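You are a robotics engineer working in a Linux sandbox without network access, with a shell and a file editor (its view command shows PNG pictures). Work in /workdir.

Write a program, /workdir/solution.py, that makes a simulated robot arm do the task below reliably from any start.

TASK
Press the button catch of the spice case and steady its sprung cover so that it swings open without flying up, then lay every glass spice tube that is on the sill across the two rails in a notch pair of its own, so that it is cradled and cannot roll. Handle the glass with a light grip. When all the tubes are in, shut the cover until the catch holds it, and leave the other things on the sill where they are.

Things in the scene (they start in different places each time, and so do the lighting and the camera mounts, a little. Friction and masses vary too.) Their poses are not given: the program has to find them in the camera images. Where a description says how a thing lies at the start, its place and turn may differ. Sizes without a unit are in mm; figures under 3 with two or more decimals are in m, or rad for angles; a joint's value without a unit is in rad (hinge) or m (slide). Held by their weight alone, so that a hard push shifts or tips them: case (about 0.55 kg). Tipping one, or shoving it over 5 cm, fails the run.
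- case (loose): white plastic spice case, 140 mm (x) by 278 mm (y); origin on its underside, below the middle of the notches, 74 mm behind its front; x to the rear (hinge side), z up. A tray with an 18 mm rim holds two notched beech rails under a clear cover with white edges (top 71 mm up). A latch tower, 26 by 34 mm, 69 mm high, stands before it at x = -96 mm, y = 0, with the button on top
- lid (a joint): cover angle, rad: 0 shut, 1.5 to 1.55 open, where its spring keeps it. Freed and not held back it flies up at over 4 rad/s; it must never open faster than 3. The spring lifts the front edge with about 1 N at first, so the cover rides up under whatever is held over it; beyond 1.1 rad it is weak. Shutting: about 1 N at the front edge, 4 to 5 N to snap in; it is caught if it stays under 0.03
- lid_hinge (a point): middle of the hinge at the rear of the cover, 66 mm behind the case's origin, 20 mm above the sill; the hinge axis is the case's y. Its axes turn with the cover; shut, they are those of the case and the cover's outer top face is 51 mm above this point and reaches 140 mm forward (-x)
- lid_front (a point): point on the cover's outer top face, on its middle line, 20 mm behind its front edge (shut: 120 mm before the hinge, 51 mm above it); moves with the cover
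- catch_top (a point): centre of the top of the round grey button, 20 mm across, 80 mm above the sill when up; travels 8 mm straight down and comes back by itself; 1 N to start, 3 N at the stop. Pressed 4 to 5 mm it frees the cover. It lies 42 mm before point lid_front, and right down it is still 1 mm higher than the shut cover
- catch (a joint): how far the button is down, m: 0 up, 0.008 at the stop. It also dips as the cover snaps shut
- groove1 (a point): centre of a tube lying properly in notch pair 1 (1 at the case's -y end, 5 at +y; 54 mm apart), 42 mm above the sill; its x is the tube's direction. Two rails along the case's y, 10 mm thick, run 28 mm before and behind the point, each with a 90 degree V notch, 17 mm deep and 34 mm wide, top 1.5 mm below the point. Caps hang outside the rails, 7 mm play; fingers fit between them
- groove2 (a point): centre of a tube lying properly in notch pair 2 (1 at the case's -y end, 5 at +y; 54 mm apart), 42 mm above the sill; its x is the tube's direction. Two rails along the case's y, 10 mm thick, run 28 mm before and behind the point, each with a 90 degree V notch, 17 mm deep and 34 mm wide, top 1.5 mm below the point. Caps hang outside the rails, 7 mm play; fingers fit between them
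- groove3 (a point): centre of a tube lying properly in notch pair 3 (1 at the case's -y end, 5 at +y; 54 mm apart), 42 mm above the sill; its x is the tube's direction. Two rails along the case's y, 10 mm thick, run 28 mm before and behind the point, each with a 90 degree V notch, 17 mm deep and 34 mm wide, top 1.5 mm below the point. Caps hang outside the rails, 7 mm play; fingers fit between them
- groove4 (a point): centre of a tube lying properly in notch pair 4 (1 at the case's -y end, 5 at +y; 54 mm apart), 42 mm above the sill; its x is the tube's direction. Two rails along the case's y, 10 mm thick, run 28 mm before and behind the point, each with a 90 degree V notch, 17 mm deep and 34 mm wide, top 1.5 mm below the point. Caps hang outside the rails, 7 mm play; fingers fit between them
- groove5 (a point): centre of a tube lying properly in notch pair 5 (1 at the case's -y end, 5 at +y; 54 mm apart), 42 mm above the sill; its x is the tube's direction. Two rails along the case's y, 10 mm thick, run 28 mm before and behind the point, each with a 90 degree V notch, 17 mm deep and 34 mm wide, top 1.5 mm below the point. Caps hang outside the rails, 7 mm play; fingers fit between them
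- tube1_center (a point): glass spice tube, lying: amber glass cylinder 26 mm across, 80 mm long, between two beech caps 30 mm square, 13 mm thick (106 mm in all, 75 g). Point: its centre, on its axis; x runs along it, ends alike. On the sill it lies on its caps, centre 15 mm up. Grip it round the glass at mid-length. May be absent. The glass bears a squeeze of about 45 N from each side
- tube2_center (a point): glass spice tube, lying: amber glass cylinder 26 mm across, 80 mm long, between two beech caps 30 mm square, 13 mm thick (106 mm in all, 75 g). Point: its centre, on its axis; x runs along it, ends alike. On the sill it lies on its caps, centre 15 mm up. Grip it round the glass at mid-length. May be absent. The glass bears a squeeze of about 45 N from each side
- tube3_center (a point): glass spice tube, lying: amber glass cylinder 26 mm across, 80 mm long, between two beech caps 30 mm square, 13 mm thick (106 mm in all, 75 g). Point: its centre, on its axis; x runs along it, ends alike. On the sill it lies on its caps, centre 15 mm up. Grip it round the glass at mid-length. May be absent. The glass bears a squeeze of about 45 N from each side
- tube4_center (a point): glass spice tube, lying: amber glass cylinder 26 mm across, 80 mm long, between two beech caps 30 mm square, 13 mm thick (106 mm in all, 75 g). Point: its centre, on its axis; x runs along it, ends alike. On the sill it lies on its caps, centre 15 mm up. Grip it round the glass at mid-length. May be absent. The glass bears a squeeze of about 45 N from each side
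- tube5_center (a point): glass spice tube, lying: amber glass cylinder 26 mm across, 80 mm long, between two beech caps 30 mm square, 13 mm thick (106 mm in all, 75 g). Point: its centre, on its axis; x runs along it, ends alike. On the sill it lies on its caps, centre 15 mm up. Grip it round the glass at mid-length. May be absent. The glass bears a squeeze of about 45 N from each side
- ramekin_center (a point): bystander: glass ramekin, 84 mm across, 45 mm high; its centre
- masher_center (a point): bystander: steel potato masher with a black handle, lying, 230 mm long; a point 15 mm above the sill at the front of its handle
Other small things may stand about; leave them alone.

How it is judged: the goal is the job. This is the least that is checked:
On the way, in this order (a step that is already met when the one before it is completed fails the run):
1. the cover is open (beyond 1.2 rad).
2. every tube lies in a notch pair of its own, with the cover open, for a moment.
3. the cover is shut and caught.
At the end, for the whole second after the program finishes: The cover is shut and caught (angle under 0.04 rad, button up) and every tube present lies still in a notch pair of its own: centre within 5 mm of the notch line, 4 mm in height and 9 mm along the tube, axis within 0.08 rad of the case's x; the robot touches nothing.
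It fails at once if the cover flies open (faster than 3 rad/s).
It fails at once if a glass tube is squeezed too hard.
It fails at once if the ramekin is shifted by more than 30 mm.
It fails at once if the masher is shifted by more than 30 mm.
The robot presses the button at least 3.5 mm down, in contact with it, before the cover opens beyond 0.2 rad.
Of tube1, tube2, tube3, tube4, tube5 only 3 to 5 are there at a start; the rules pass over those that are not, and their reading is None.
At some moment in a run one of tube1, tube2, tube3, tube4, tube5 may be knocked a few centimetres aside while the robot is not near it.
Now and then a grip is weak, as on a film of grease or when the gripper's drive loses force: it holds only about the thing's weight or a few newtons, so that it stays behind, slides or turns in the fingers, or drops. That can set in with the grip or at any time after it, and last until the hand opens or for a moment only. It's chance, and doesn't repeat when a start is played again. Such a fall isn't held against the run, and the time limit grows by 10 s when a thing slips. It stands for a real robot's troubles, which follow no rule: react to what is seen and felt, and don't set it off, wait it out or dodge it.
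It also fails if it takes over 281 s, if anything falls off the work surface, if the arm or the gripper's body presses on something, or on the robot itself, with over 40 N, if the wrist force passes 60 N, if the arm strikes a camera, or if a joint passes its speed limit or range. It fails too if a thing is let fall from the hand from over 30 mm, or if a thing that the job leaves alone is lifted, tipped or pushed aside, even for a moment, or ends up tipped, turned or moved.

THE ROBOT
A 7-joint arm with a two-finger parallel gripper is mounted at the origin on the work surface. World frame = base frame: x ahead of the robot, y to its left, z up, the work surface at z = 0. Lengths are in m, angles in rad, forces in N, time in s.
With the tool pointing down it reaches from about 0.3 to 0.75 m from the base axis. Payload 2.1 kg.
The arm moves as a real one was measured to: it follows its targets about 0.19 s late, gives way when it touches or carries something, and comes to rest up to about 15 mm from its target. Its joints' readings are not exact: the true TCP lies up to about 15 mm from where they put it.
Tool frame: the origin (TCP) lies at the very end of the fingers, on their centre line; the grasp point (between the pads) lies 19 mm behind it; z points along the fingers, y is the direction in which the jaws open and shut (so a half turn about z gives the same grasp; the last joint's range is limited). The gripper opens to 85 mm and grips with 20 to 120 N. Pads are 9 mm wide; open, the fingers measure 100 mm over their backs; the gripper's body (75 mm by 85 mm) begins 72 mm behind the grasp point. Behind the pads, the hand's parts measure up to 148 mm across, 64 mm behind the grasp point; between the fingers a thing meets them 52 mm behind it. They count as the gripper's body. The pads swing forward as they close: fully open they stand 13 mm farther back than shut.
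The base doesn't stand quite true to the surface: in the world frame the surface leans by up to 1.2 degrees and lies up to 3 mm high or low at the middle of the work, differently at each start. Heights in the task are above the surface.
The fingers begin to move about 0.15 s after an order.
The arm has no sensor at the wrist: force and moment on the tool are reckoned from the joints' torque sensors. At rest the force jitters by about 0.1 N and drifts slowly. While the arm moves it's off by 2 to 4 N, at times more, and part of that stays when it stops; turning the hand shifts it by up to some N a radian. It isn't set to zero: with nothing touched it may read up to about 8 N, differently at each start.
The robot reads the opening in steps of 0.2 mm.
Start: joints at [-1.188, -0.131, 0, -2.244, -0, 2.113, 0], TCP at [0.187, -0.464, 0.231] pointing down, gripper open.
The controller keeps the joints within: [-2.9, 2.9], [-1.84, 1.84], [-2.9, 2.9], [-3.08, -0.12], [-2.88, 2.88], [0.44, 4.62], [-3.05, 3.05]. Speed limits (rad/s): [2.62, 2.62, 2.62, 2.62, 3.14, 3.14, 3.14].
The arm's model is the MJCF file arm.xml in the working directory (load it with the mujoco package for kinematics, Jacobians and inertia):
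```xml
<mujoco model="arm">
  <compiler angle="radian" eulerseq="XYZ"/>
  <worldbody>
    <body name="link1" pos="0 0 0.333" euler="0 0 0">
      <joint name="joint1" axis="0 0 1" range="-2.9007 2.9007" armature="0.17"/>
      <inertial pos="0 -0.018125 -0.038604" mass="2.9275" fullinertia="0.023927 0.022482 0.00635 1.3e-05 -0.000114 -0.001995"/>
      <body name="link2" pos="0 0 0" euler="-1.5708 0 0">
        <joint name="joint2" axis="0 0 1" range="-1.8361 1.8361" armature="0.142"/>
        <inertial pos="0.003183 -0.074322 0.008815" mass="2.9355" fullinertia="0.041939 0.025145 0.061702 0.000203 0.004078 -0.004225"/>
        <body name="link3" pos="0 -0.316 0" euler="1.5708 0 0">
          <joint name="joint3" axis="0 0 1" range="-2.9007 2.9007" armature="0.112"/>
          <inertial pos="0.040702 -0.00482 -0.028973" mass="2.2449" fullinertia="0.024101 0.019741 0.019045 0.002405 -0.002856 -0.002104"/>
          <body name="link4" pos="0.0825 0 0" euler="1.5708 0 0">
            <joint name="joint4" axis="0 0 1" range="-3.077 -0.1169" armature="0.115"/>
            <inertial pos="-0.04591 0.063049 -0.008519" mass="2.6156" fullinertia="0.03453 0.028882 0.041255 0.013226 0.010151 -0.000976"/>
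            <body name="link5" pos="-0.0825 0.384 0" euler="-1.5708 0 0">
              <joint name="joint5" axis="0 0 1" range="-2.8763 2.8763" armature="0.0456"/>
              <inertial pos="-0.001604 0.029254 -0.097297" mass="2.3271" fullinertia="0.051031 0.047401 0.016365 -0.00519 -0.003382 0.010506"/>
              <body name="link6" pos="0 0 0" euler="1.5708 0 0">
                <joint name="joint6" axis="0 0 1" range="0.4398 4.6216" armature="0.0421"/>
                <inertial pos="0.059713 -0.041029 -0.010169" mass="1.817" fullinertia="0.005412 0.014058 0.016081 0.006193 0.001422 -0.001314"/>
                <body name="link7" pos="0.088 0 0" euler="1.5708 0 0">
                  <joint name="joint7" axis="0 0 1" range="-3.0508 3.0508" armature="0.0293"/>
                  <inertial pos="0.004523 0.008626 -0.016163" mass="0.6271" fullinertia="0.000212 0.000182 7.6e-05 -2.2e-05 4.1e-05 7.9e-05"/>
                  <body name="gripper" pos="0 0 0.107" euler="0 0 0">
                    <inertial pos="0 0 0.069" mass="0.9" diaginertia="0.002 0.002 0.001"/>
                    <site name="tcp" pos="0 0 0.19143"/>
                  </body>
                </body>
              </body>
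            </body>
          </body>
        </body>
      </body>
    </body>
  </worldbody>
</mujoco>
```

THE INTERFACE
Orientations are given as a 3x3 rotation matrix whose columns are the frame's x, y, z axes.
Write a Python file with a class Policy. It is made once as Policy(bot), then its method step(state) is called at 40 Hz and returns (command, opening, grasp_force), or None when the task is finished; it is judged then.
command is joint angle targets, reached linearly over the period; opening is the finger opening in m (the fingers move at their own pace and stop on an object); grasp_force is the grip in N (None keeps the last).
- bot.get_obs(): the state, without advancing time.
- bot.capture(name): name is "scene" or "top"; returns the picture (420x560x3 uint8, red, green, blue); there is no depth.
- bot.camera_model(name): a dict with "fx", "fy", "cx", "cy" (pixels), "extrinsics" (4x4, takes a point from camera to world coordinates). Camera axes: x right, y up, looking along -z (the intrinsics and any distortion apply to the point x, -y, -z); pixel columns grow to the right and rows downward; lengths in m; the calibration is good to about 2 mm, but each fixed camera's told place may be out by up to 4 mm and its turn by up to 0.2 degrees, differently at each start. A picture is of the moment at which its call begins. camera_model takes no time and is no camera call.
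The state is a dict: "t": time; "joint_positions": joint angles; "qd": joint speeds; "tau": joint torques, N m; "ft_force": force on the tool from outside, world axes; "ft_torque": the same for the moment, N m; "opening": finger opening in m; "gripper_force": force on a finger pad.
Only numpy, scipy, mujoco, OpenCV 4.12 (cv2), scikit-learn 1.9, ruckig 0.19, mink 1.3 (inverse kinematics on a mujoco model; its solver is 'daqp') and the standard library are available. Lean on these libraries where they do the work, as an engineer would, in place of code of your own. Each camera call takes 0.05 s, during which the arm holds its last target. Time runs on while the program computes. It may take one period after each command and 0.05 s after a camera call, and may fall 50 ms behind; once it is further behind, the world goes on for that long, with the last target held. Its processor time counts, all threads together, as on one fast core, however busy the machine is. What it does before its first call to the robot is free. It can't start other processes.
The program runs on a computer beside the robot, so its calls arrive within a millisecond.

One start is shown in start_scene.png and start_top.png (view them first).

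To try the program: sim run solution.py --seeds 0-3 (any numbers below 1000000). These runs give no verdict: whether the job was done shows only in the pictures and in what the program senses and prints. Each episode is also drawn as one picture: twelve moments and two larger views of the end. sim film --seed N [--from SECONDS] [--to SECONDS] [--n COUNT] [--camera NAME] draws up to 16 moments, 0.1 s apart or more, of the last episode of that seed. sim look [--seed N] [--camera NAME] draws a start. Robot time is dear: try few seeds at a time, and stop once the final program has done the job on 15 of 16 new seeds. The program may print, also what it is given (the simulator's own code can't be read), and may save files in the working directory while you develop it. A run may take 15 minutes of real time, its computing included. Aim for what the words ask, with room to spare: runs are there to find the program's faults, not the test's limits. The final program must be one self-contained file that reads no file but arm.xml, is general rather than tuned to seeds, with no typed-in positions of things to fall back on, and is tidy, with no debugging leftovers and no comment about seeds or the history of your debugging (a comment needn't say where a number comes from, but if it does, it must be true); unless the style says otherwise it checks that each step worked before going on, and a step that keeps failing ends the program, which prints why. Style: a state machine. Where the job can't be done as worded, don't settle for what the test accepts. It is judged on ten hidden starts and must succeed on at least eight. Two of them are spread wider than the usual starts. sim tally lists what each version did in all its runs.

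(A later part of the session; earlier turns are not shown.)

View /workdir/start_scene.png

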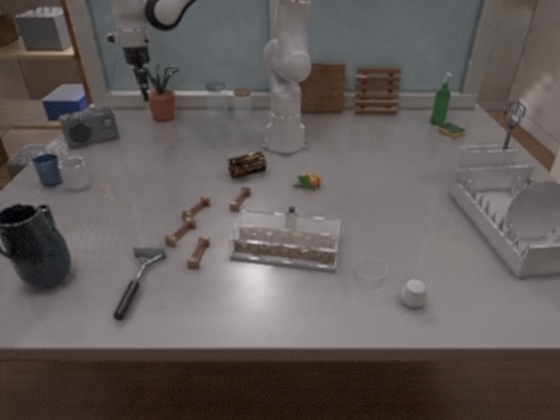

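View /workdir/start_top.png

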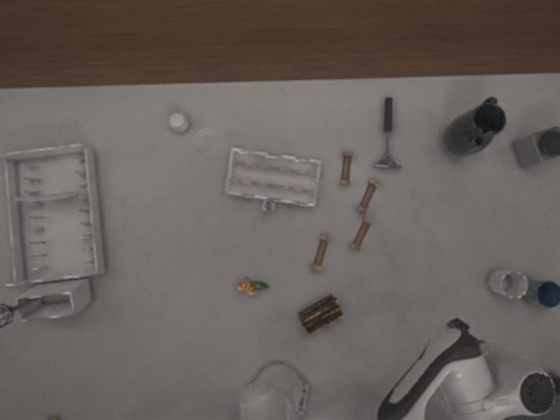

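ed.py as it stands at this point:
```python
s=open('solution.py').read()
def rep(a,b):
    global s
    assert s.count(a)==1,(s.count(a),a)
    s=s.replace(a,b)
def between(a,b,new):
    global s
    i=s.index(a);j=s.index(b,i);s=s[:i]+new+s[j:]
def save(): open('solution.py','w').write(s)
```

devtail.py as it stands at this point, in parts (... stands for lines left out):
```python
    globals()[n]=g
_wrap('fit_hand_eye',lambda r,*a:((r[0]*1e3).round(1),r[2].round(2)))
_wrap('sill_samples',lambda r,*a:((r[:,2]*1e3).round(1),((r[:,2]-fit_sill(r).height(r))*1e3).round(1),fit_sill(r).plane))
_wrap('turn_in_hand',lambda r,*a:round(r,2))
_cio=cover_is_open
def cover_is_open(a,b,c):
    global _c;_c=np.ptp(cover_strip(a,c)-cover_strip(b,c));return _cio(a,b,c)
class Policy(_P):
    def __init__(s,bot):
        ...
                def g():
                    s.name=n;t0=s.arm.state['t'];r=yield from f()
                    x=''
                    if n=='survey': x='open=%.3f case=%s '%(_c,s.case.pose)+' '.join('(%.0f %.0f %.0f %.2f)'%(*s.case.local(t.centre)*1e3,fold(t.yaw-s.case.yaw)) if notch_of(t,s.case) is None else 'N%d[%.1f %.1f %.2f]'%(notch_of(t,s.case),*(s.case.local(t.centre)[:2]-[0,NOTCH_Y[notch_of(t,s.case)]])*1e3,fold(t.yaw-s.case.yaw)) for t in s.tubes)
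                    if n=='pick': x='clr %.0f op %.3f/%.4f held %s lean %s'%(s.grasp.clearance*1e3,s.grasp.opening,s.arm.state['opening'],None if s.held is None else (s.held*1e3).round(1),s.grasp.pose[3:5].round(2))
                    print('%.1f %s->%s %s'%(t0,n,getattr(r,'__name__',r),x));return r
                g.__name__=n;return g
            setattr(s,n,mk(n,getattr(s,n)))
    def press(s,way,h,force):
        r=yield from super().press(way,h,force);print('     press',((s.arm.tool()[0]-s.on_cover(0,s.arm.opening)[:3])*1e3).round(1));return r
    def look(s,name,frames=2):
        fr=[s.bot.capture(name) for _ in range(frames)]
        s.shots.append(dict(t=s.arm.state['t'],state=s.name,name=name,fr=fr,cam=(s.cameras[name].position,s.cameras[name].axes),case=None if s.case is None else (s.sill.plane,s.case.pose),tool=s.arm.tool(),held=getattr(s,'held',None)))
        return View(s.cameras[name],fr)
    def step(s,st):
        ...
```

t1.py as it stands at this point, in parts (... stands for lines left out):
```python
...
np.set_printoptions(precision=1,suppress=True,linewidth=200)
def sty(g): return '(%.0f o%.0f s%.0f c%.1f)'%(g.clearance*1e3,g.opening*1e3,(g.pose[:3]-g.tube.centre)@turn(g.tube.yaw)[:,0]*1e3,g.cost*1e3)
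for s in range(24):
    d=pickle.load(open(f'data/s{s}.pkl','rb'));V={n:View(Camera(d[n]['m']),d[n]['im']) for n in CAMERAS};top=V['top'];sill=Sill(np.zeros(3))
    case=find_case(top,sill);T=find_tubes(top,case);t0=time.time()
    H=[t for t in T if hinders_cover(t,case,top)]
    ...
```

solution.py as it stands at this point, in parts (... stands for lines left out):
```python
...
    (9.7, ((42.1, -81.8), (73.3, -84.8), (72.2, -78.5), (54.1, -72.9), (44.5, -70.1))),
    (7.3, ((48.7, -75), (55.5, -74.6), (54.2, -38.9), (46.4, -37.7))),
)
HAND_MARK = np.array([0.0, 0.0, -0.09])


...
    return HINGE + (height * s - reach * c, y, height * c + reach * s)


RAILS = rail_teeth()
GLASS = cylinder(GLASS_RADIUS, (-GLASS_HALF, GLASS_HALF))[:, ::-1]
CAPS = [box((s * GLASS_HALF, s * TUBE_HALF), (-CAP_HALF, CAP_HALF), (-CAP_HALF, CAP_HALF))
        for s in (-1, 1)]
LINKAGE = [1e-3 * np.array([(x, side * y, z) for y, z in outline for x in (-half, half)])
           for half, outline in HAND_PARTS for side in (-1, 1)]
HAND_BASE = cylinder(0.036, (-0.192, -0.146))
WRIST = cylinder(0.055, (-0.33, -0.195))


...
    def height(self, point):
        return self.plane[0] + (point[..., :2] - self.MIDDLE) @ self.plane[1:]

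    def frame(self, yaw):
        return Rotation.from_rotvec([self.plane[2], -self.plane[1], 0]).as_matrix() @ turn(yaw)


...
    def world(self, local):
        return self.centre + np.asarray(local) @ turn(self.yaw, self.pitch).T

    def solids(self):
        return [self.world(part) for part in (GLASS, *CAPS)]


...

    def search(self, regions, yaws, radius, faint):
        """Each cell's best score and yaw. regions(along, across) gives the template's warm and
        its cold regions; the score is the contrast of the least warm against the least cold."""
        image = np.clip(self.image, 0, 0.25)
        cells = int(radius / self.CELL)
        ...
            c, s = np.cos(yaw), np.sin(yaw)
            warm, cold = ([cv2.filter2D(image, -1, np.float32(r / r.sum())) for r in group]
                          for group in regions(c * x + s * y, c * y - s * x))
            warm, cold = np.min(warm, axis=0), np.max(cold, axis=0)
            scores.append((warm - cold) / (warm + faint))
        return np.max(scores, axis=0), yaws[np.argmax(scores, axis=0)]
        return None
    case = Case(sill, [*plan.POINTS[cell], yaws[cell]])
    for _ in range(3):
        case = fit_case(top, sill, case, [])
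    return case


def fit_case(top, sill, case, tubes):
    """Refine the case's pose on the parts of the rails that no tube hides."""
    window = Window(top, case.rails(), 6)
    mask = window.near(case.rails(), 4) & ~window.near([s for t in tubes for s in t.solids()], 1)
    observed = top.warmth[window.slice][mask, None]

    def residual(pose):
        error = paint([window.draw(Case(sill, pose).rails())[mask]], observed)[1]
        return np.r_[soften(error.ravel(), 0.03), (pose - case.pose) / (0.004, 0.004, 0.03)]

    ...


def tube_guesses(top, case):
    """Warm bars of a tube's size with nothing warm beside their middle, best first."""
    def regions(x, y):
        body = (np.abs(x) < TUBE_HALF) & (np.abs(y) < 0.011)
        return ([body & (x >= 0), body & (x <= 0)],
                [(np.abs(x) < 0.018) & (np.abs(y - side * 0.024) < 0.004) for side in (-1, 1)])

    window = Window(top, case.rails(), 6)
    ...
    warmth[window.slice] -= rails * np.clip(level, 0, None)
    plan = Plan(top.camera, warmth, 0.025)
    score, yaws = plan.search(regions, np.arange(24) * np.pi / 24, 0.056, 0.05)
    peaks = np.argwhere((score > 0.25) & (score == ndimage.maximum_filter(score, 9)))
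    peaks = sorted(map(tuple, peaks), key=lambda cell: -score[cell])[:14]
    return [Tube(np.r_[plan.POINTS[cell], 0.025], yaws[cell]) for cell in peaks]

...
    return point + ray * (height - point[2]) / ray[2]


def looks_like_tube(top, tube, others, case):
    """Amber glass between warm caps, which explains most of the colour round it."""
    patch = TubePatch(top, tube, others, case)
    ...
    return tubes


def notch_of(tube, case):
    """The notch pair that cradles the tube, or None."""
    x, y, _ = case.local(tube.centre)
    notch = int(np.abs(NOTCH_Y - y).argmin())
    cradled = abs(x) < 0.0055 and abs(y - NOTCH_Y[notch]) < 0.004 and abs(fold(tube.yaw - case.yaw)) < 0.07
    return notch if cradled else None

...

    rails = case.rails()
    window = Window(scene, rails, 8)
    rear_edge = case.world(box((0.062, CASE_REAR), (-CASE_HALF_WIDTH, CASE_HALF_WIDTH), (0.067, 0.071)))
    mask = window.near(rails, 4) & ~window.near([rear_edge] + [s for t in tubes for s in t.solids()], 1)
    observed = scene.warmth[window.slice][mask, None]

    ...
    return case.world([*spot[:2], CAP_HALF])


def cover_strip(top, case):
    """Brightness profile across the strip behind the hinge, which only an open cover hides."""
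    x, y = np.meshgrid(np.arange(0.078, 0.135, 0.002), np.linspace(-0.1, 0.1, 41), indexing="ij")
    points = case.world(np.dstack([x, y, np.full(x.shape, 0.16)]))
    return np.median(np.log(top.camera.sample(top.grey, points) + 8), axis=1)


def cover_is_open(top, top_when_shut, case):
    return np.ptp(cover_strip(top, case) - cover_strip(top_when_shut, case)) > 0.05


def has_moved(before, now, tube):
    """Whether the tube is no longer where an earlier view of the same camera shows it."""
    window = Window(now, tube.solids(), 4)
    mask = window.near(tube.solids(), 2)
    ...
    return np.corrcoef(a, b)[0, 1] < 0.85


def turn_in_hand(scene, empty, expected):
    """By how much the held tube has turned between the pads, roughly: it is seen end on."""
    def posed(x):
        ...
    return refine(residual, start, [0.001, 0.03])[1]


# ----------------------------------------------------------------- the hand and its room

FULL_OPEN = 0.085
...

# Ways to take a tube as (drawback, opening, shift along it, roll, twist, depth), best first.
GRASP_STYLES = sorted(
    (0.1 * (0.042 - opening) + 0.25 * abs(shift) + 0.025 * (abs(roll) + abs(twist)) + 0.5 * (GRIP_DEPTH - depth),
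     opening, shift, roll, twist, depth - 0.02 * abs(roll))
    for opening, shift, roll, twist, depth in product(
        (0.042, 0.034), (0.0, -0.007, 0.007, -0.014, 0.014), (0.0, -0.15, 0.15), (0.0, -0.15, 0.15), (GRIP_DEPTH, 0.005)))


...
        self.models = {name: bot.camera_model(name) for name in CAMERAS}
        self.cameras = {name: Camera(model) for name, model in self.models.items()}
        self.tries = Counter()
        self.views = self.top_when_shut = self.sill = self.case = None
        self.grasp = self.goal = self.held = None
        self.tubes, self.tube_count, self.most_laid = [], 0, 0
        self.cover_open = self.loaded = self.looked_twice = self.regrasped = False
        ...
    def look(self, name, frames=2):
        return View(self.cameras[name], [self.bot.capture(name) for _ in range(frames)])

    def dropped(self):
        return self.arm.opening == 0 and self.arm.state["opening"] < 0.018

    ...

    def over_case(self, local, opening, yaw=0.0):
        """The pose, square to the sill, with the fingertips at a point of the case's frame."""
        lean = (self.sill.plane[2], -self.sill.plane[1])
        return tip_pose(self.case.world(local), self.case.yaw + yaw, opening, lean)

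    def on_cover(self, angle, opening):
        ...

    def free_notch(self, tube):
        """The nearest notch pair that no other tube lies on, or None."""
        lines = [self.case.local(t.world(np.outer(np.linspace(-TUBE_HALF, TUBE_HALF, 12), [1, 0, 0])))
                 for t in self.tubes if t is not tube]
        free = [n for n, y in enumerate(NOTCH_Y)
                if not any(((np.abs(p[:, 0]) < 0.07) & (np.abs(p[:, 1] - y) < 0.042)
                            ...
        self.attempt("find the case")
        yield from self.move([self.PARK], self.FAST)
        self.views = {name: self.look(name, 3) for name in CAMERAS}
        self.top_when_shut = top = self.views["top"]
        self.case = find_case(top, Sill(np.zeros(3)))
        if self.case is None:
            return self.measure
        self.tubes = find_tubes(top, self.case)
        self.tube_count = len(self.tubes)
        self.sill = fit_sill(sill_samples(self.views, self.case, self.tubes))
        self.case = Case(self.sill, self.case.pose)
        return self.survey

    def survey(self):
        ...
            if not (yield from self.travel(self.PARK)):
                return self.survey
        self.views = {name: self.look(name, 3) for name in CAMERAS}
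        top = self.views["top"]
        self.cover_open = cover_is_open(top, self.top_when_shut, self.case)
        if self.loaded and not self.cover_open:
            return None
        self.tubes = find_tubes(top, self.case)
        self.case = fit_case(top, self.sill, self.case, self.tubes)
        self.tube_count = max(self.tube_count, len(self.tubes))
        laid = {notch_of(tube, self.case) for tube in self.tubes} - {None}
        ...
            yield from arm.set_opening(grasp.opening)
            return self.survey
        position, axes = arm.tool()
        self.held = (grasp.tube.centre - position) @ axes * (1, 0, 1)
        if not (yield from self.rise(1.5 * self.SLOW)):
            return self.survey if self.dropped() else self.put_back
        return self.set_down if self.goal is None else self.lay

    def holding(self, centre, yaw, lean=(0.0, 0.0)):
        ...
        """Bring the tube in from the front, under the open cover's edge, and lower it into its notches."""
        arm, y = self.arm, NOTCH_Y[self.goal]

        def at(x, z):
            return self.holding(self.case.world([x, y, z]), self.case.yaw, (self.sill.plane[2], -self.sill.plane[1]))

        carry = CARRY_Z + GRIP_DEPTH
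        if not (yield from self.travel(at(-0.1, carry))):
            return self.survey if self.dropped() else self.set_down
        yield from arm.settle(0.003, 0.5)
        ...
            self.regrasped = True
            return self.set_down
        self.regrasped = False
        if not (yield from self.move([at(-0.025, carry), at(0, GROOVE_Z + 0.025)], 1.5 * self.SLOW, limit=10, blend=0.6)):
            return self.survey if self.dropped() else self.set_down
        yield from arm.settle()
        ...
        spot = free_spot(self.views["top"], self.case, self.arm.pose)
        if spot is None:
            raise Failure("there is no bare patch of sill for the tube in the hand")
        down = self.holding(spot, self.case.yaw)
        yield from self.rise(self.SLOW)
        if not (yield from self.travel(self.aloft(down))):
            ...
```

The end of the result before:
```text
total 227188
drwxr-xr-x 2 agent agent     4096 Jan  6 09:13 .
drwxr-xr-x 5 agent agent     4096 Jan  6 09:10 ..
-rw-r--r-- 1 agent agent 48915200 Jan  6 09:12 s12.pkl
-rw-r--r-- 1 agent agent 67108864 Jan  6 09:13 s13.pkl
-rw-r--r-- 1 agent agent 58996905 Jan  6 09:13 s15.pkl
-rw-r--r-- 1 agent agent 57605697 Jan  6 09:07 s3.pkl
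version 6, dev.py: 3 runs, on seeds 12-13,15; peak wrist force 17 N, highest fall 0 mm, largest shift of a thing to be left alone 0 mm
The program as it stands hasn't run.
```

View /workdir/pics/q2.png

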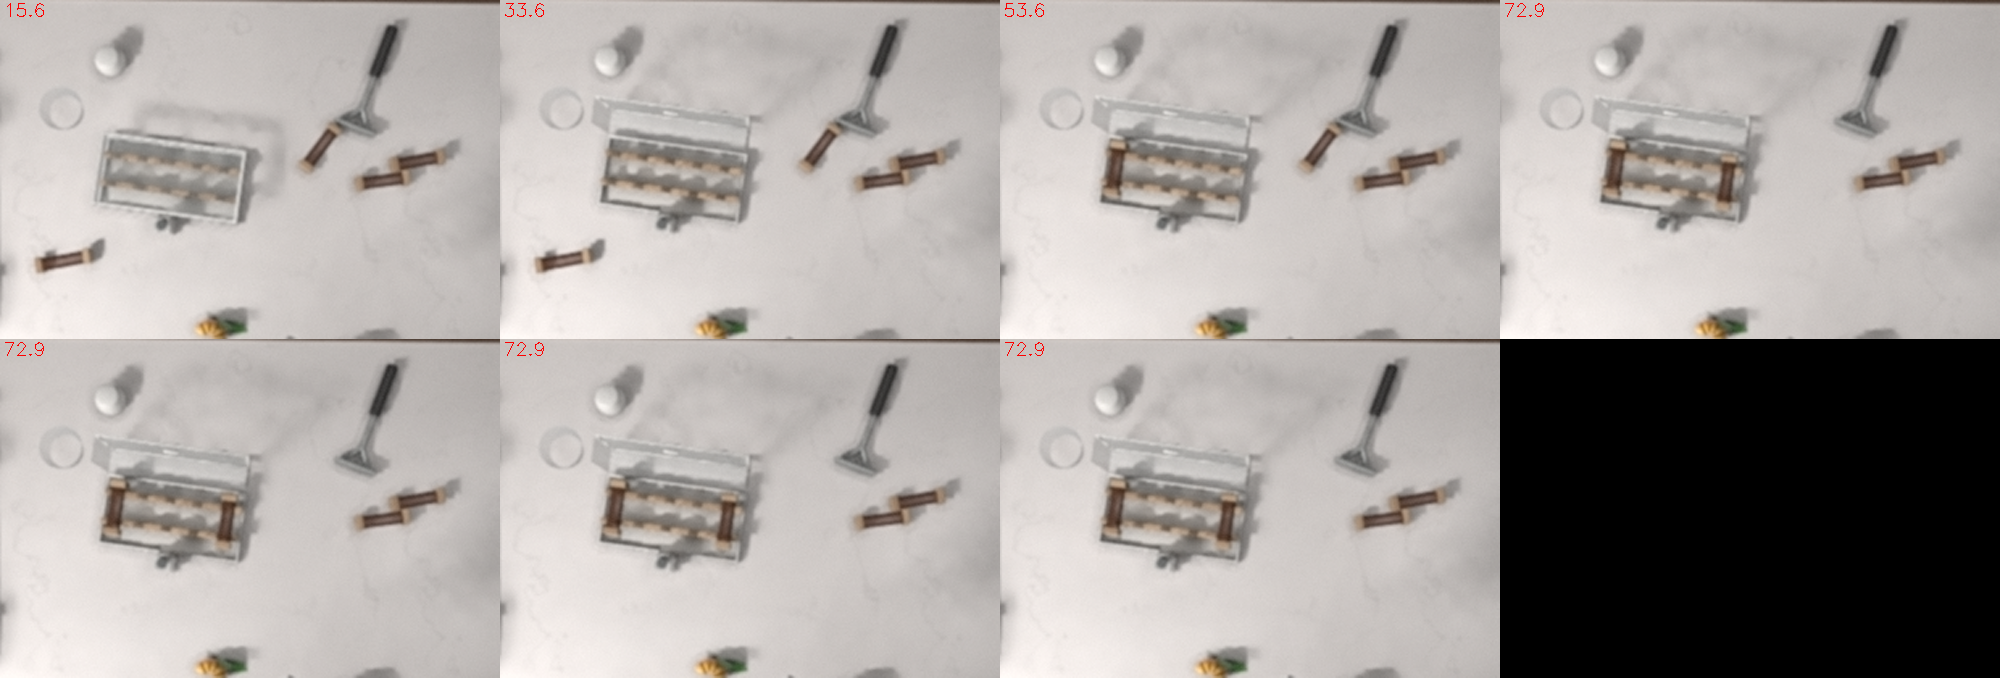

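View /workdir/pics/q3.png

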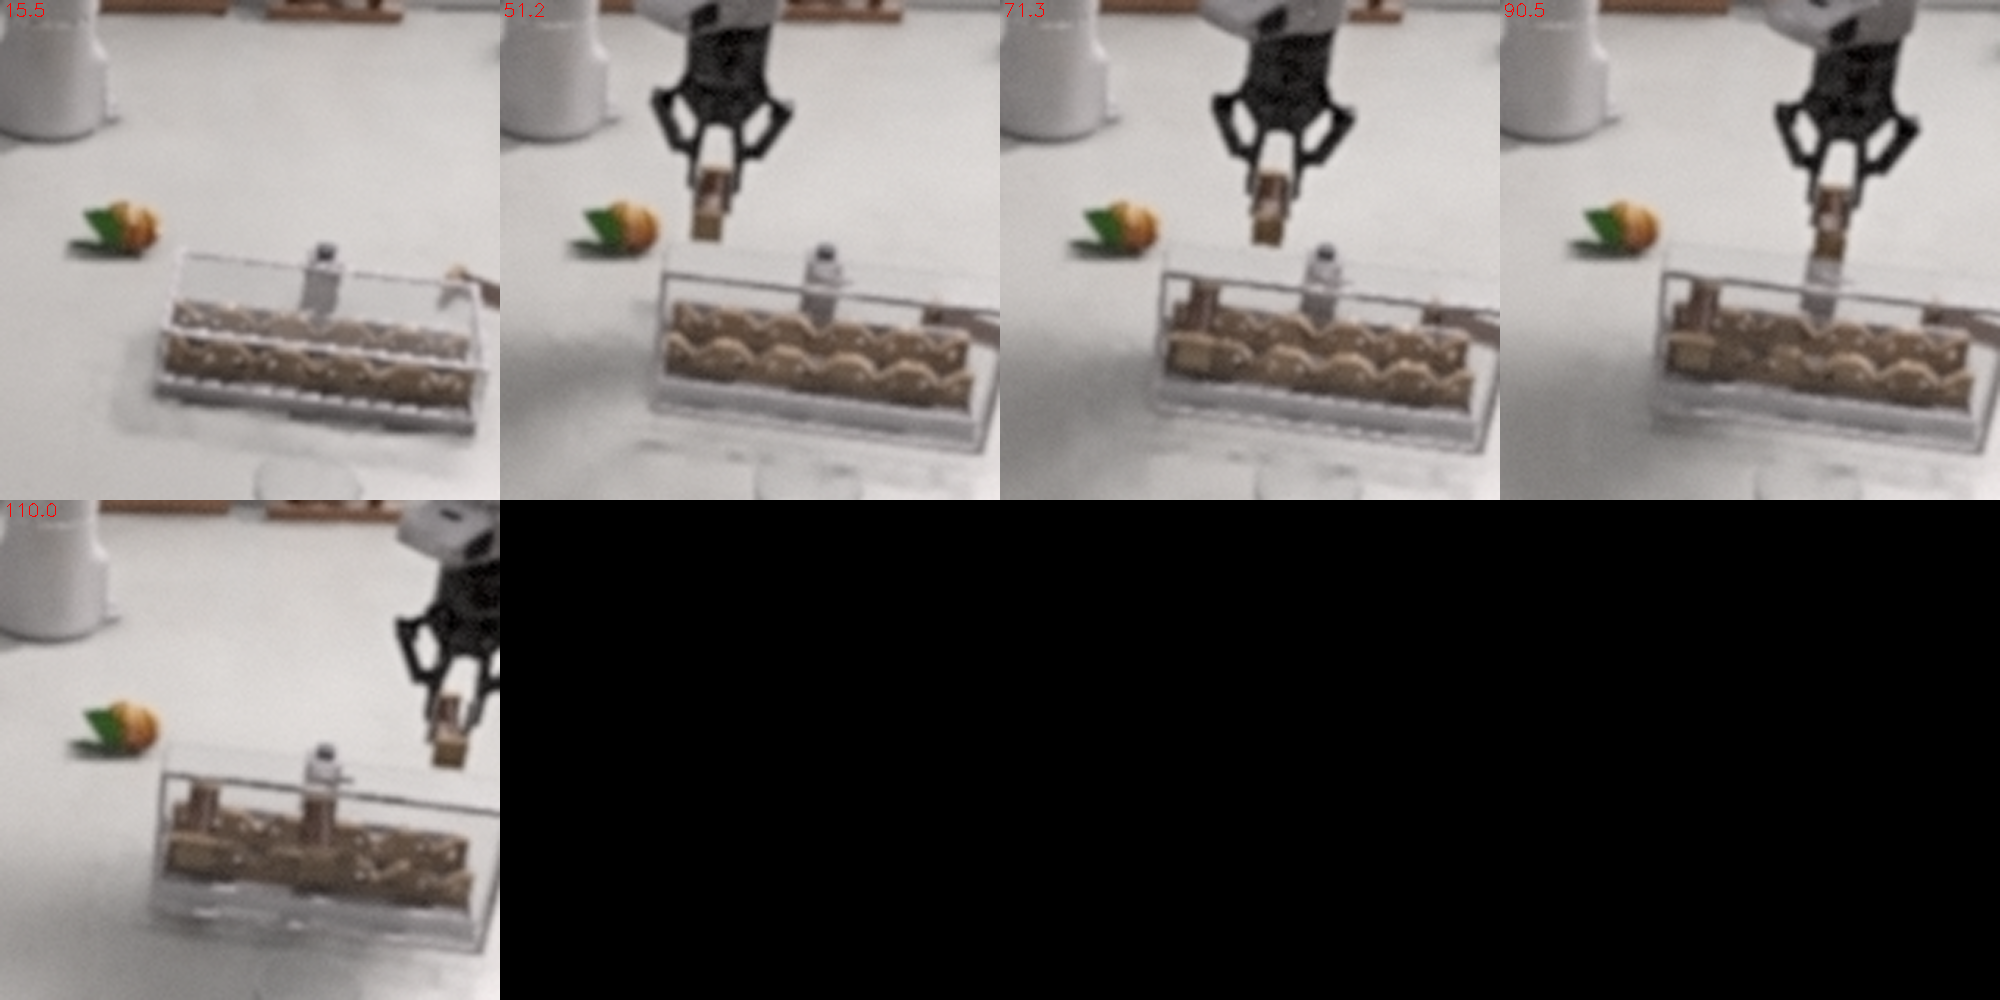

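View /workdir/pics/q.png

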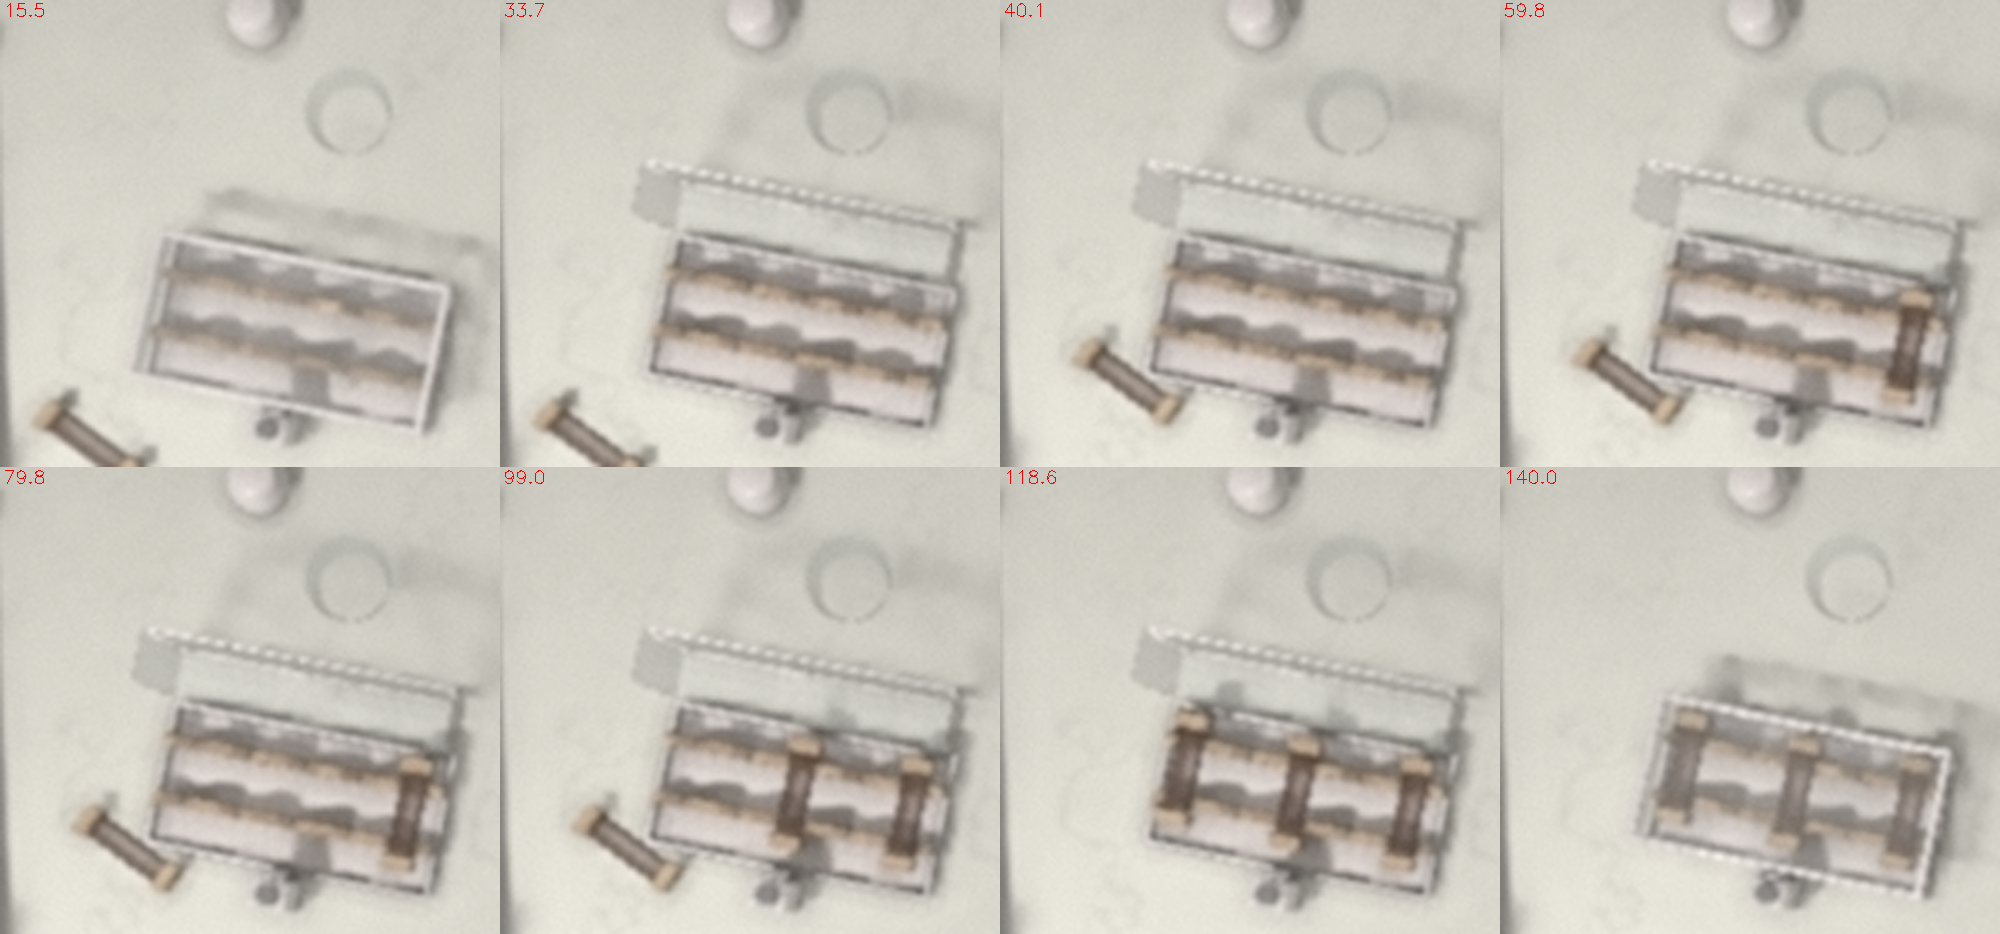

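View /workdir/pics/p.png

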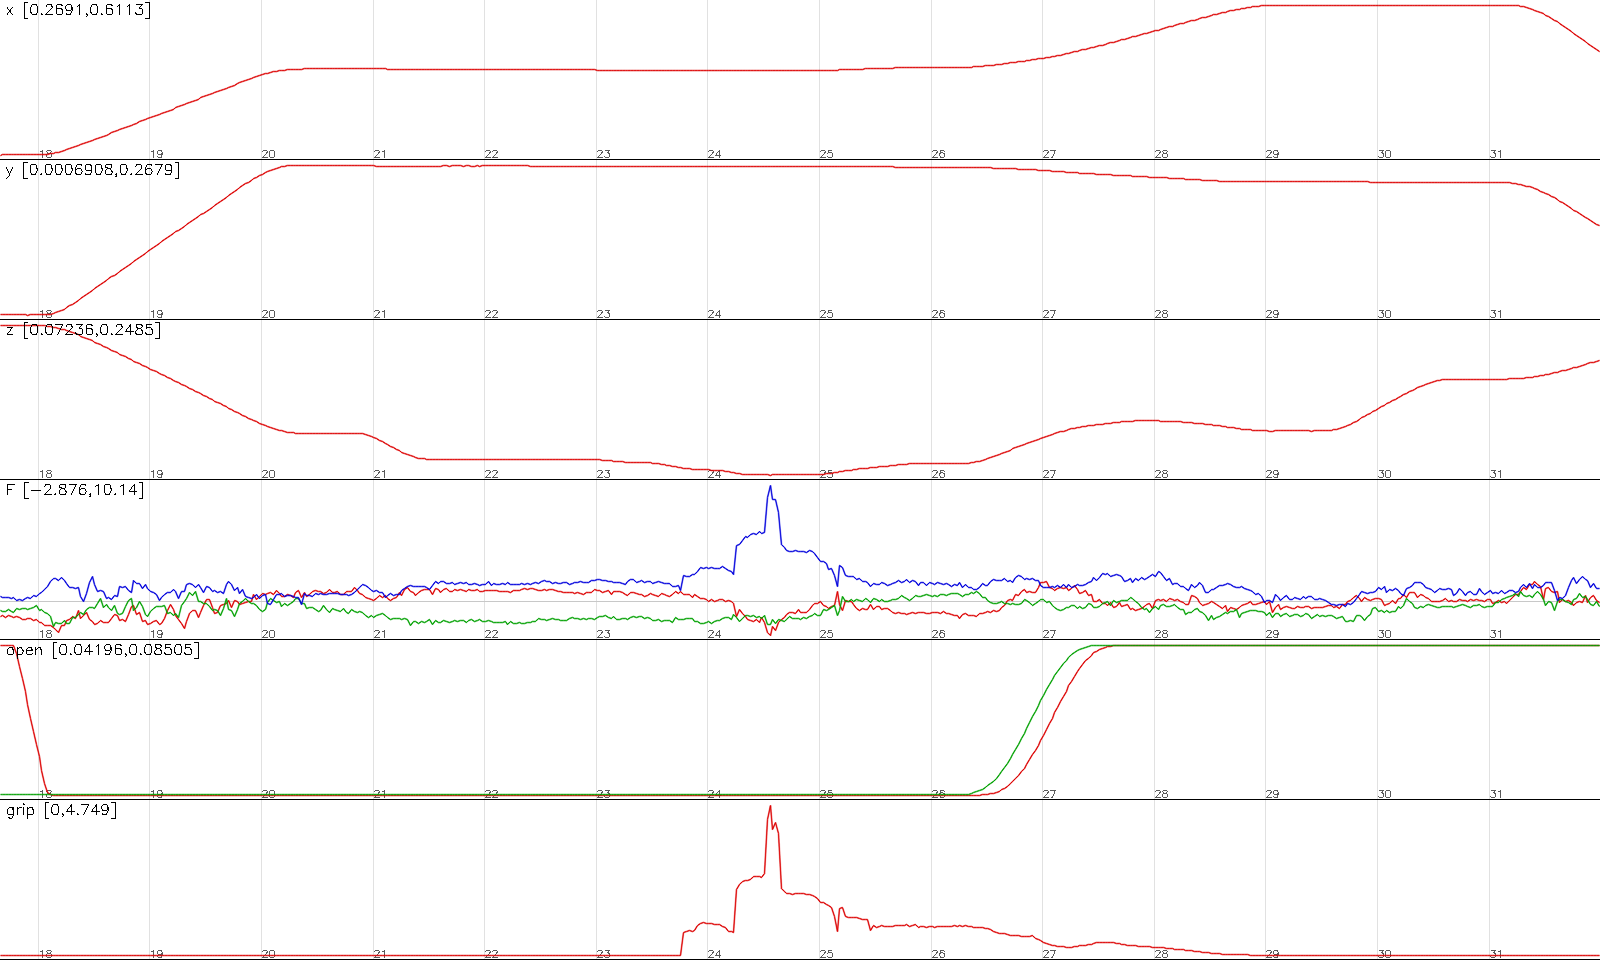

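```bash
cd /workdir; cat > e2.py <<'E'
from ed import *
rep("warm, cold = np.min(warm, axis=0), np.max(cold, axis=0)","warm, cold = np.min(warm, axis=0), np.mean(cold, axis=0)")
rep("the contrast of the least warm against the least cold.","the contrast of the least warm against the cold ones.")
rep("""        return ([body & (x >= 0), body & (x <= 0)],
                [(np.abs(x) < 0.018) & (np.abs(y - side * 0.024) < 0.004) for side in (-1, 1)])""","""        return [body & (x >= 0), body & (x <= 0)], [(np.abs(x) < 0.03) & (np.abs(np.abs(y) - 0.022) < 0.004)]""")
rep("with nothing warm beside their middle","with little that is warm beside them")
rep("-score[cell])[:14]","-score[cell])[:20]")
rep("score > 0.25) &","score > 0.2) &")
between("def looks_like_tube","def notch_of",'''def tube_likeness(top, tube, others, case):
    """How much of the colour round it a tube there explains; 0 unless it is amber between warm caps."""
    patch = TubePatch(top, tube, others, case)
    if patch.mask.sum() < 250:
        return 0.0
    (glass, caps, *_), error = patch.match(tube)
    if glass[0] < max(0.035, 1.2 * glass[1]) or caps.sum() < 0.35 * glass.sum() or caps[1] * glass[0] < caps[0] * glass[1]:
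        return 0.0
    without = paint([patch.rails], patch.observed)[1]
    return 1 - (error ** 2).sum() / (without ** 2).sum()


def overlap(a, b):
    lines = [tube.axis()[:, :2] for tube in (a, b)]
    return (np.linalg.norm(lines[0][:, None] - lines[1], axis=2).min(axis=1) < 0.014).mean() > 0.25


def find_tubes(top, case):
    """All tubes in the top view. Tubes that touch spoil each other's match, so the doubtful
    ones are judged again with each other's pixels left out."""
    tubes, doubtful = [], []
    for guess in tube_guesses(top, case):
        if any(overlap(guess, tube) for tube in tubes):
            continue
        tube = rest(guess, case, [])
        tube.centre = along_ray(top.camera, guess.centre, tube.centre[2])
        tube = fit_tube(top, tube, tubes, case)
        likeness = tube_likeness(top, tube, tubes, case)
        if likeness > 0.75:
            tubes.append(tube)
        elif likeness > 0.15:
            doubtful.append((likeness, tube))
    for _, tube in sorted(doubtful, key=lambda pair: -pair[0]):
        if not any(overlap(tube, other) for other in tubes):
            tubes.append(tube)
    for needed in (0.0, 0.35, 0.6):
        for tube in list(tubes):
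            others = [other for other in tubes if other is not tube]
            filled = {notch_of(other, case) for other in others} - {None}
            tube = fit_tube(top, rest(tube, case, filled), others, case)
            tubes = others + [tube] * bool(tube_likeness(top, tube, others, case) >= needed)
    return tubes


''')
rep('''    def solids(self):
        return [self.world(part)''','''    def axis(self):
        return self.world(np.outer(np.linspace(-TUBE_HALF, TUBE_HALF, 16), [1, 0, 0]))

    def solids(self):
        return [self.world(part)''')
rep('''        lines = [self.case.local(t.world(np.outer(np.linspace(-TUBE_HALF, TUBE_HALF, 12), [1, 0, 0])))
                 for t in self.tubes if t is not tube]''','''        lines = [self.case.local(other.axis()) for other in self.tubes if other is not tube]''')
rep("abs(x) < 0.0055","abs(x) < 0.006")
rep("case = fit_case(top, sill, case, [])","case = fit_case(top, sill, case, [], False)")
rep('''def fit_case(top, sill, case, tubes):
    """Refine the case's pose on the parts of the rails that no tube hides."""
    window = Window(top, case.rails(), 6)
    mask = window.near(case.rails(), 4) & ~window.near([s for t in tubes for s in t.solids()], 1)
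''','''def fit_case(top, sill, case, tubes, cover_open):
    """Refine the case's pose on the parts of the rails that no tube or edge of the cover hides."""
    window = Window(top, case.rails(), 6)
    mask = window.near(case.rails(), 4) & ~window.near([s for t in tubes for s in t.solids()], 1)
    seen = 1 - window.draw([] if cover_open else [case.world(edge) for edge in COVER_SIDE_EDGES])[mask]
''')
rep("rails())[mask]], observed)[1]","rails())[mask] * seen], observed)[1]")
rep("RAILS = rail_teeth()\n","""RAILS = rail_teeth()
COVER_SIDE_EDGES = [box((CASE_FRONT, CASE_REAR), (s * 0.133, s * CASE_HALF_WIDTH), (0.065, 0.071)) for s in (-1, 1)]
COVER_REAR_EDGE = box((0.062, CASE_REAR), (-CASE_HALF_WIDTH, CASE_HALF_WIDTH), (0.067, 0.071))
""")
rep("    rear_edge = case.world(box((0.062, CASE_REAR), (-CASE_HALF_WIDTH, CASE_HALF_WIDTH), (0.067, 0.071)))\n    mask = window.near(rails, 4) & ~window.near([rear_edge] + [s for t in tubes for s in t.solids()], 1)","    hiding = [case.world(COVER_REAR_EDGE)] + [solid for tube in tubes for solid in tube.solids()]\n    mask = window.near(rails, 4) & ~window.near(hiding, 1)")
rep("self.case, self.tubes)\n        self.tube_count = max","self.case, self.tubes, self.cover_open)\n        self.tube_count = max")
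between("def cover_strip","def has_moved",'''def cover_strip(top, case):
    """Brightness profile across the strip behind the hinge, which only an open cover hides."""
    x, y = np.meshgrid(np.arange(0.074, 0.14, 0.001), np.linspace(-0.1, 0.1, 41), indexing="ij")
    points = case.world(np.dstack([x, y, np.full(x.shape, 0.16)]))
    return np.median(np.log(top.camera.sample(top.grey, points) + 8), axis=1)


def strip_difference(a, b):
    """How much two such profiles differ, allowing for the case having slid by a few mm."""
    return min(np.ptp(a[5:-5] - b[slid:len(b) - 10 + slid]) for slid in range(11))


''')
rep("self.top_when_shut = top = self.views","top = self.views")
rep("self.views = self.top_when_shut = self.sill = self.case = None","self.views = self.sill = self.case = self.shut_strip = self.open_strip = None")
rep("        self.case = Case(self.sill, self.case.pose)\n","        self.case = fit_case(top, self.sill, Case(self.sill, self.case.pose), self.tubes, False)\n        self.shut_strip = cover_strip(top, self.case)\n")
rep("self.cover_open = cover_is_open(top, self.top_when_shut, self.case)","self.cover_open = self.sees_cover_open(top)")
rep('''    def dropped(self):''','''    def sees_cover_open(self, top):
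        """Compare the strip behind the hinge with how it looked shut and, once known, open."""
        strip = cover_strip(top, self.case)
        bound = 0.05 if self.open_strip is None else strip_difference(strip, self.open_strip)
        if self.tries["open the cover"] == 0 or strip_difference(strip, self.shut_strip) < bound:
            return False
        self.open_strip = strip
        return True

    def dropped(self):''')
between("def turn_in_hand","# ----------------------------------------------------------------- the hand",'''def shift_in_hand(scene, empty, expected, fingers):
    """How far the held tube has slid, sunk and turned between the pads, as the scene camera sees it."""
    def posed(x):
        return Tube(expected.world([x[0], 0, -x[1]]), expected.yaw, x[2])

    starts = list(product((-0.012, 0, 0.012), (0.003,), np.arange(-1.5, 1.6, 0.15)))
    swept = [solid for x in starts for solid in posed(x).solids()]
    window = Window(scene, swept, 6)
    mask = window.near(swept, 3) & ~window.near(fingers, 1)
    seen, behind = (view.warmth[window.slice][mask] for view in (scene, empty))
    level = max(np.percentile(seen[behind < 0.08], 93), 0.08)

    def residual(x):
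        cover = window.draw(posed(x).solids())[mask]
        return np.minimum(seen / level, 1) - cover - (1 - cover) * np.minimum(behind / level, 1)

    return refine(residual, min(starts, key=lambda x: (residual(x) ** 2).sum()), [0.001, 0.001, 0.03])


''')
between("        if not (yield from self.travel(at(-0.1, carry)))","        if not (yield from self.move([at(-0.025",'''        aside = 1.1 if arm.pose[5] > self.case.yaw else -1.1
        if not (yield from self.travel(at(-0.15, carry + 0.01, aside))):
            return self.survey if self.dropped() else self.set_down
        yield from arm.settle(0.003, 0.5)
        position, axes = arm.tool()
        slid, _, self.turned = shift_in_hand(
            self.look("scene"), self.views["scene"], Tube(position + axes @ self.held, arm.pose[5]),
            [position + finger @ axes.T for finger in HOLDING_FINGERS])
        if self.dropped():
            return self.survey
        self.regrasped = not self.regrasped and (abs(slid) > 0.008 or abs(self.turned) > 0.3)
        if self.regrasped:
            return self.set_down
        if not (yield from self.move([at(-0.09, carry)], self.FAST, blend=0.6)):
            return self.survey if self.dropped() else self.set_down
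''')
rep('''        def at(x, z):
            return self.holding(self.case.world([x, y, z]), self.case.yaw, (self.sill.plane[2], -self.sill.plane[1]))''','''        def at(x, z, yaw=0.0):
            return self.holding(self.case.world([x, y, z]), self.case.yaw + yaw, self.sill.lean)''')
rep('''        lean = (self.sill.plane[2], -self.sill.plane[1])
        return tip_pose(self.case.world(local), self.case.yaw + yaw, opening, lean)''','''        return tip_pose(self.case.world(local), self.case.yaw + yaw, opening, self.sill.lean)''')
rep('''    def frame(self, yaw):
        return Rotation.from_rotvec([self.plane[2], -self.plane[1], 0])''','''    @property
    def lean(self):
        return self.plane[2], -self.plane[1]

    def frame(self, yaw):
        return Rotation.from_rotvec([*self.lean, 0])''')
rep("HAND_MARK = np","HAND_MARK = np")
rep("WRIST = cyl","HOLDING_FINGERS = [box((-0.006, 0.006), (s * 0.012, s * 0.025), (-0.06, 0)) for s in (-1, 1)]\nWRIST = cyl")
rep("down = self.holding(spot, self.case.yaw)","levelling = np.clip(self.turned, -0.5, 0.5) * turn(self.case.yaw)[:2, 1]\n        down = self.holding(spot, self.case.yaw, levelling)")
rep("        self.held = (grasp.tube.centre - position) @ axes * (1, 0, 1)\n","        self.held, self.turned = (grasp.tube.centre - position) @ axes * (1, 0, 1), 0.0\n")
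rep("self.grasp = self.goal = self.held = None","self.grasp = self.goal = self.held = self.turned = None")
rep("return self.set_down if self.goal is None else self.lay","return self.set_down if self.goal is None or abs(self.held[0]) > 0.017 else self.lay")
rep("(0.042, 0.034), (0.0, -0.007, 0.007, -0.014, 0.014), (0.0, -0.15, 0.15), (0.0, -0.15, 0.15), (GRIP_DEPTH, 0.005)))","(0.042, 0.034), (0.0, -0.007, 0.007, -0.014, 0.014, -0.029, 0.029), (0.0, -0.15, 0.15), (0.0, -0.15, 0.15),\n        (GRIP_DEPTH, 0.005)))")
rep("+ 0.25 * abs(shift) +","+ 25 * shift ** 2 +")
save()
s=open('devtail.py').read()
s=s.replace("_wrap('turn_in_hand',lambda r,*a:round(r,2))\n_cio=cover_is_open\ndef cover_is_open(a,b,c):\n    global _c;_c=np.ptp(cover_strip(a,c)-cover_strip(b,c));return _cio(a,b,c)","_wrap('shift_in_hand',lambda r,*a:r)")
s=s.replace("'open=%.3f case=%s '%(_c,","'open=%s %s case=%s '%(s.cover_open,s.sd,")
s=s.replace("    def press(","    def sees_cover_open(s,top):\n        s.sd=[round(float(strip_difference(cover_strip(top,s.case),x)),3) for x in(s.shut_strip,s.open_strip) if x is not None];return super().sees_cover_open(top)\n    def press(")
s=s.replace("name=name,fr=fr,","name=name,fr=[np.round(np.mean(fr,0)).astype(np.uint8)],")
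open('devtail.py','w').write(s)
E
python e2.py; cat > t3.py <<'E'
import pickle,time,sys;from solution import *;import solution
from multiprocessing import Pool
np.set_printoptions(precision=1,suppress=True,linewidth=200)
def view(s,M):
    c=Camera(M[s['name']]);c.position,c.axes=s['cam'];return View(c,s['fr'])
def lk(top,T,case): return [round(float(tube_likeness(top,t,[o for o in T if o is not t],case)),2) for t in T]
def synth(s):
    rng=np.random.default_rng(s);d=pickle.load(open(f'data/s{s}.pkl','rb'));im=np.mean(d['top']['im'],0).astype(np.float32);cam=Camera(d['top']['m']);top=View(cam,[im]);case=find_case(top,Sill(np.zeros(3)));t0=time.time();T=find_tubes(top,case);out=f'{s} {len(T)} {lk(top,T,case)} {time.time()-t0:.1f}s '
    for k in range(6):
        src,nb=T[rng.integers(len(T))],T[rng.integers(len(T))]
        for _ in range(3000):
            t=Tube(nb.centre+np.r_[rng.uniform(-.11,.11,2),0],nb.yaw+(rng.normal()*.1 if k<3 else rng.uniform(0,3.14)))
            dd=[np.linalg.norm(t.axis()[2:-2,None]-o.axis()[2:-2],axis=2).min() for o in T]
            if .030<min(dd)<.034 and cover_distance(case.local(t.axis())+[0,0,.03],0).min()>.04: break
        P=np.array([[-.05,0,0],[.05,0,0],[0,.03,0]]);A=cv2.getAffineTransform(*[cam.project(x.world(P)).astype(np.float32) for x in(src,t)])
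        w=Window(top,src.solids(),8);m=np.zeros(im.shape[:2],np.float32);m[w.slice]=np.clip(w.draw(src.solids())*1.6,0,1)
        m=cv2.warpAffine(m,A,(560,420))[...,None];v=View(cam,[im*(1-m)+m*cv2.warpAffine(im,A,(560,420))]);F=find_tubes(v,case)
        e=max(min(np.linalg.norm(f.centre-o.centre) for f in F) for o in T+[t]);out+=' %d/%.0f'%(len(F)-len(T)-1,e*1e3)
    return out
if __name__=='__main__':
    with Pool(4) as P: print('\n'.join(P.map(synth,range(24))))
    for sd in(3,12,15):
        L,S,M=pickle.load(open(f'runs/s{sd}.pkl','rb'));first=True
        for s in S:
            if s['name']=='top' and s['state']=='survey':
                top=view(s,M);sill=Sill(s['case'][0]);case=Case(sill,s['case'][1]);T=find_tubes(top,case);print(sd,len(T),lk(top,T,case),(find_case(top,sill) if first else fit_case(top,sill,case,T,True)).pose*1e3);first=False
E
OMP_NUM_THREADS=1 OPENBLAS_NUM_THREADS=1 python t3.py
```

```text
0 5 [0.93, 0.92, 0.92, 0.94, 0.93] 0.4s  0/1 0/1 0/1 0/0 0/1 0/1
1 5 [0.88, 0.87, 0.87, 0.88, 0.87] 0.5s  0/1 0/2 0/1 0/1 0/2 0/1
2 5 [0.93, 0.93, 0.94, 0.94, 0.95] 0.5s  0/1 0/1 0/2 0/1 0/3 0/0
3 5 [0.92, 0.93, 0.95, 0.95, 0.92] 0.5s  0/2 0/1 0/1 0/1 0/1 0/2
4 5 [0.93, 0.94, 0.94, 0.94, 0.91] 0.4s  0/3 0/3 0/1 0/1 0/1 0/1
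5 5 [0.9, 0.86, 0.88, 0.91, 0.91] 0.4s  0/0 0/1 0/1 0/1 0/2 0/1
6 3 [0.94, 0.95, 0.95] 0.4s  0/1 0/0 0/0 0/1 0/2 0/0
7 3 [0.93, 0.94, 0.93] 0.4s  0/1 0/0 0/0 0/1 0/1 0/0
8 4 [0.94, 0.96, 0.95, 0.96] 0.4s  0/1 0/1 0/1 0/1 0/0 0/0
9 3 [0.96, 0.96, 0.95] 0.4s  0/0 0/1 0/0 0/2 0/3 0/1
10 3 [0.94, 0.92, 0.95] 0.4s  0/0 0/1 0/2 0/1 0/3 0/0
11 4 [0.94, 0.95, 0.96, 0.93] 0.5s  0/1 0/2 0/0 0/1 0/0 0/0
12 4 [0.88, 0.89, 0.89, 0.82] 0.4s  0/1 0/2 0/4 0/2 0/0 0/2
13 4 [0.91, 0.9, 0.92, 0.9] 0.4s  0/1 0/1 0/1 0/0 0/2 0/1
14 3 [0.95, 0.95, 0.94] 0.5s  0/2 0/2 0/1 0/1 0/2 0/2
15 3 [0.88, 0.87, 0.9] 0.4s  0/0 0/1 0/1 0/0 0/4 0/1
16 5 [0.9, 0.88, 0.89, 0.89, 0.86] 0.4s  0/1 0/1 0/1 0/1 0/1 0/1
17 4 [0.96, 0.94, 0.96, 0.95] 0.4s  0/1 0/0 0/4 0/1 0/0 0/1
18 5 [0.95, 0.94, 0.95, 0.95, 0.96] 0.4s  0/3 0/0 0/0 0/1 0/1 0/2
19 4 [0.95, 0.94, 0.95, 0.95] 0.4s  0/1 0/1 0/2 -1/97 0/2 0/1
20 5 [0.94, 0.95, 0.97, 0.96, 0.96] 0.4s  0/1 0/2 0/0 0/2 0/0 0/0
21 3 [0.94, 0.93, 0.95] 0.4s  0/0 0/1 0/1 0/0 0/1 0/1
22 5 [0.89, 0.84, 0.9, 0.87, 0.89] 0.5s  0/1 0/4 0/0 0/1 0/1 0/1
23 5 [0.93, 0.95, 0.95, 0.9, 0.94] 0.5s  0/3 0/0 0/2 0/1 0/1 0/2
3 5 [0.92, 0.95, 0.93, 0.95, 0.92] [558.9  17.5  32.6]
3 5 [0.92, 0.95, 0.92, 0.93, 0.95] [560.7  17.1  33.3]
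3 5 [0.92, 0.95, 0.93, 0.92, 0.8] [560.9  16.4  34.3]
3 5 [0.92, 0.93, 0.92, 0.8, 0.79] [561.   16.6  35.4]
3 5 [0.92, 0.93, 0.8, 0.79, 0.81] [561.   16.5  35.2]
3 5 [0.92, 0.8, 0.78, 0.81, 0.83] [561.   17.1  35.9]
3 5 [0.8, 0.81, 0.78, 0.8, 0.78] [561.2  17.1  33.8]
12 4 [0.89, 0.82, 0.9, 0.88] [ 606.2  172.5 -128.2]
12 4 [0.89, 0.82, 0.9, 0.88] [ 608.7  169.2 -129.9]
12 4 [0.89, 0.78, 0.9, 0.88] [ 608.9  169.6 -131.6]
12 4 [0.8, 0.78, 0.9, 0.88] [ 609.   170.  -130.1]
12 4 [0.79, 0.78, 0.9, 0.88] [ 609.   170.  -130.3]
12 4 [0.79, 0.77, 0.9, 0.88] [ 609.   169.9 -130.2]
12 4 [0.78, 0.78, 0.89, 0.88] [ 609.  170. -130.]
15 3 [0.9, 0.86, 0.89] [ 532.3  250.3 -181.9]
15 3 [0.89, 0.87, 0.89] [ 534.4  248.6 -180.3]
15 3 [0.89, 0.85, 0.89] [ 534.4  248.3 -180.6]
15 3 [0.89, 0.85, 0.68] [ 534.7  248.3 -177.7]
15 3 [0.85, 0.88, 0.68] [ 534.7  248.3 -177.5]
15 3 [0.85, 0.69, 0.6] [ 534.8  248.2 -177.8]
15 2 [0.68, 0.65] [ 535.   248.4 -181.1]
15 3 [0.75, 0.74, 0.72] [ 535.6  250.8 -183.8]
```

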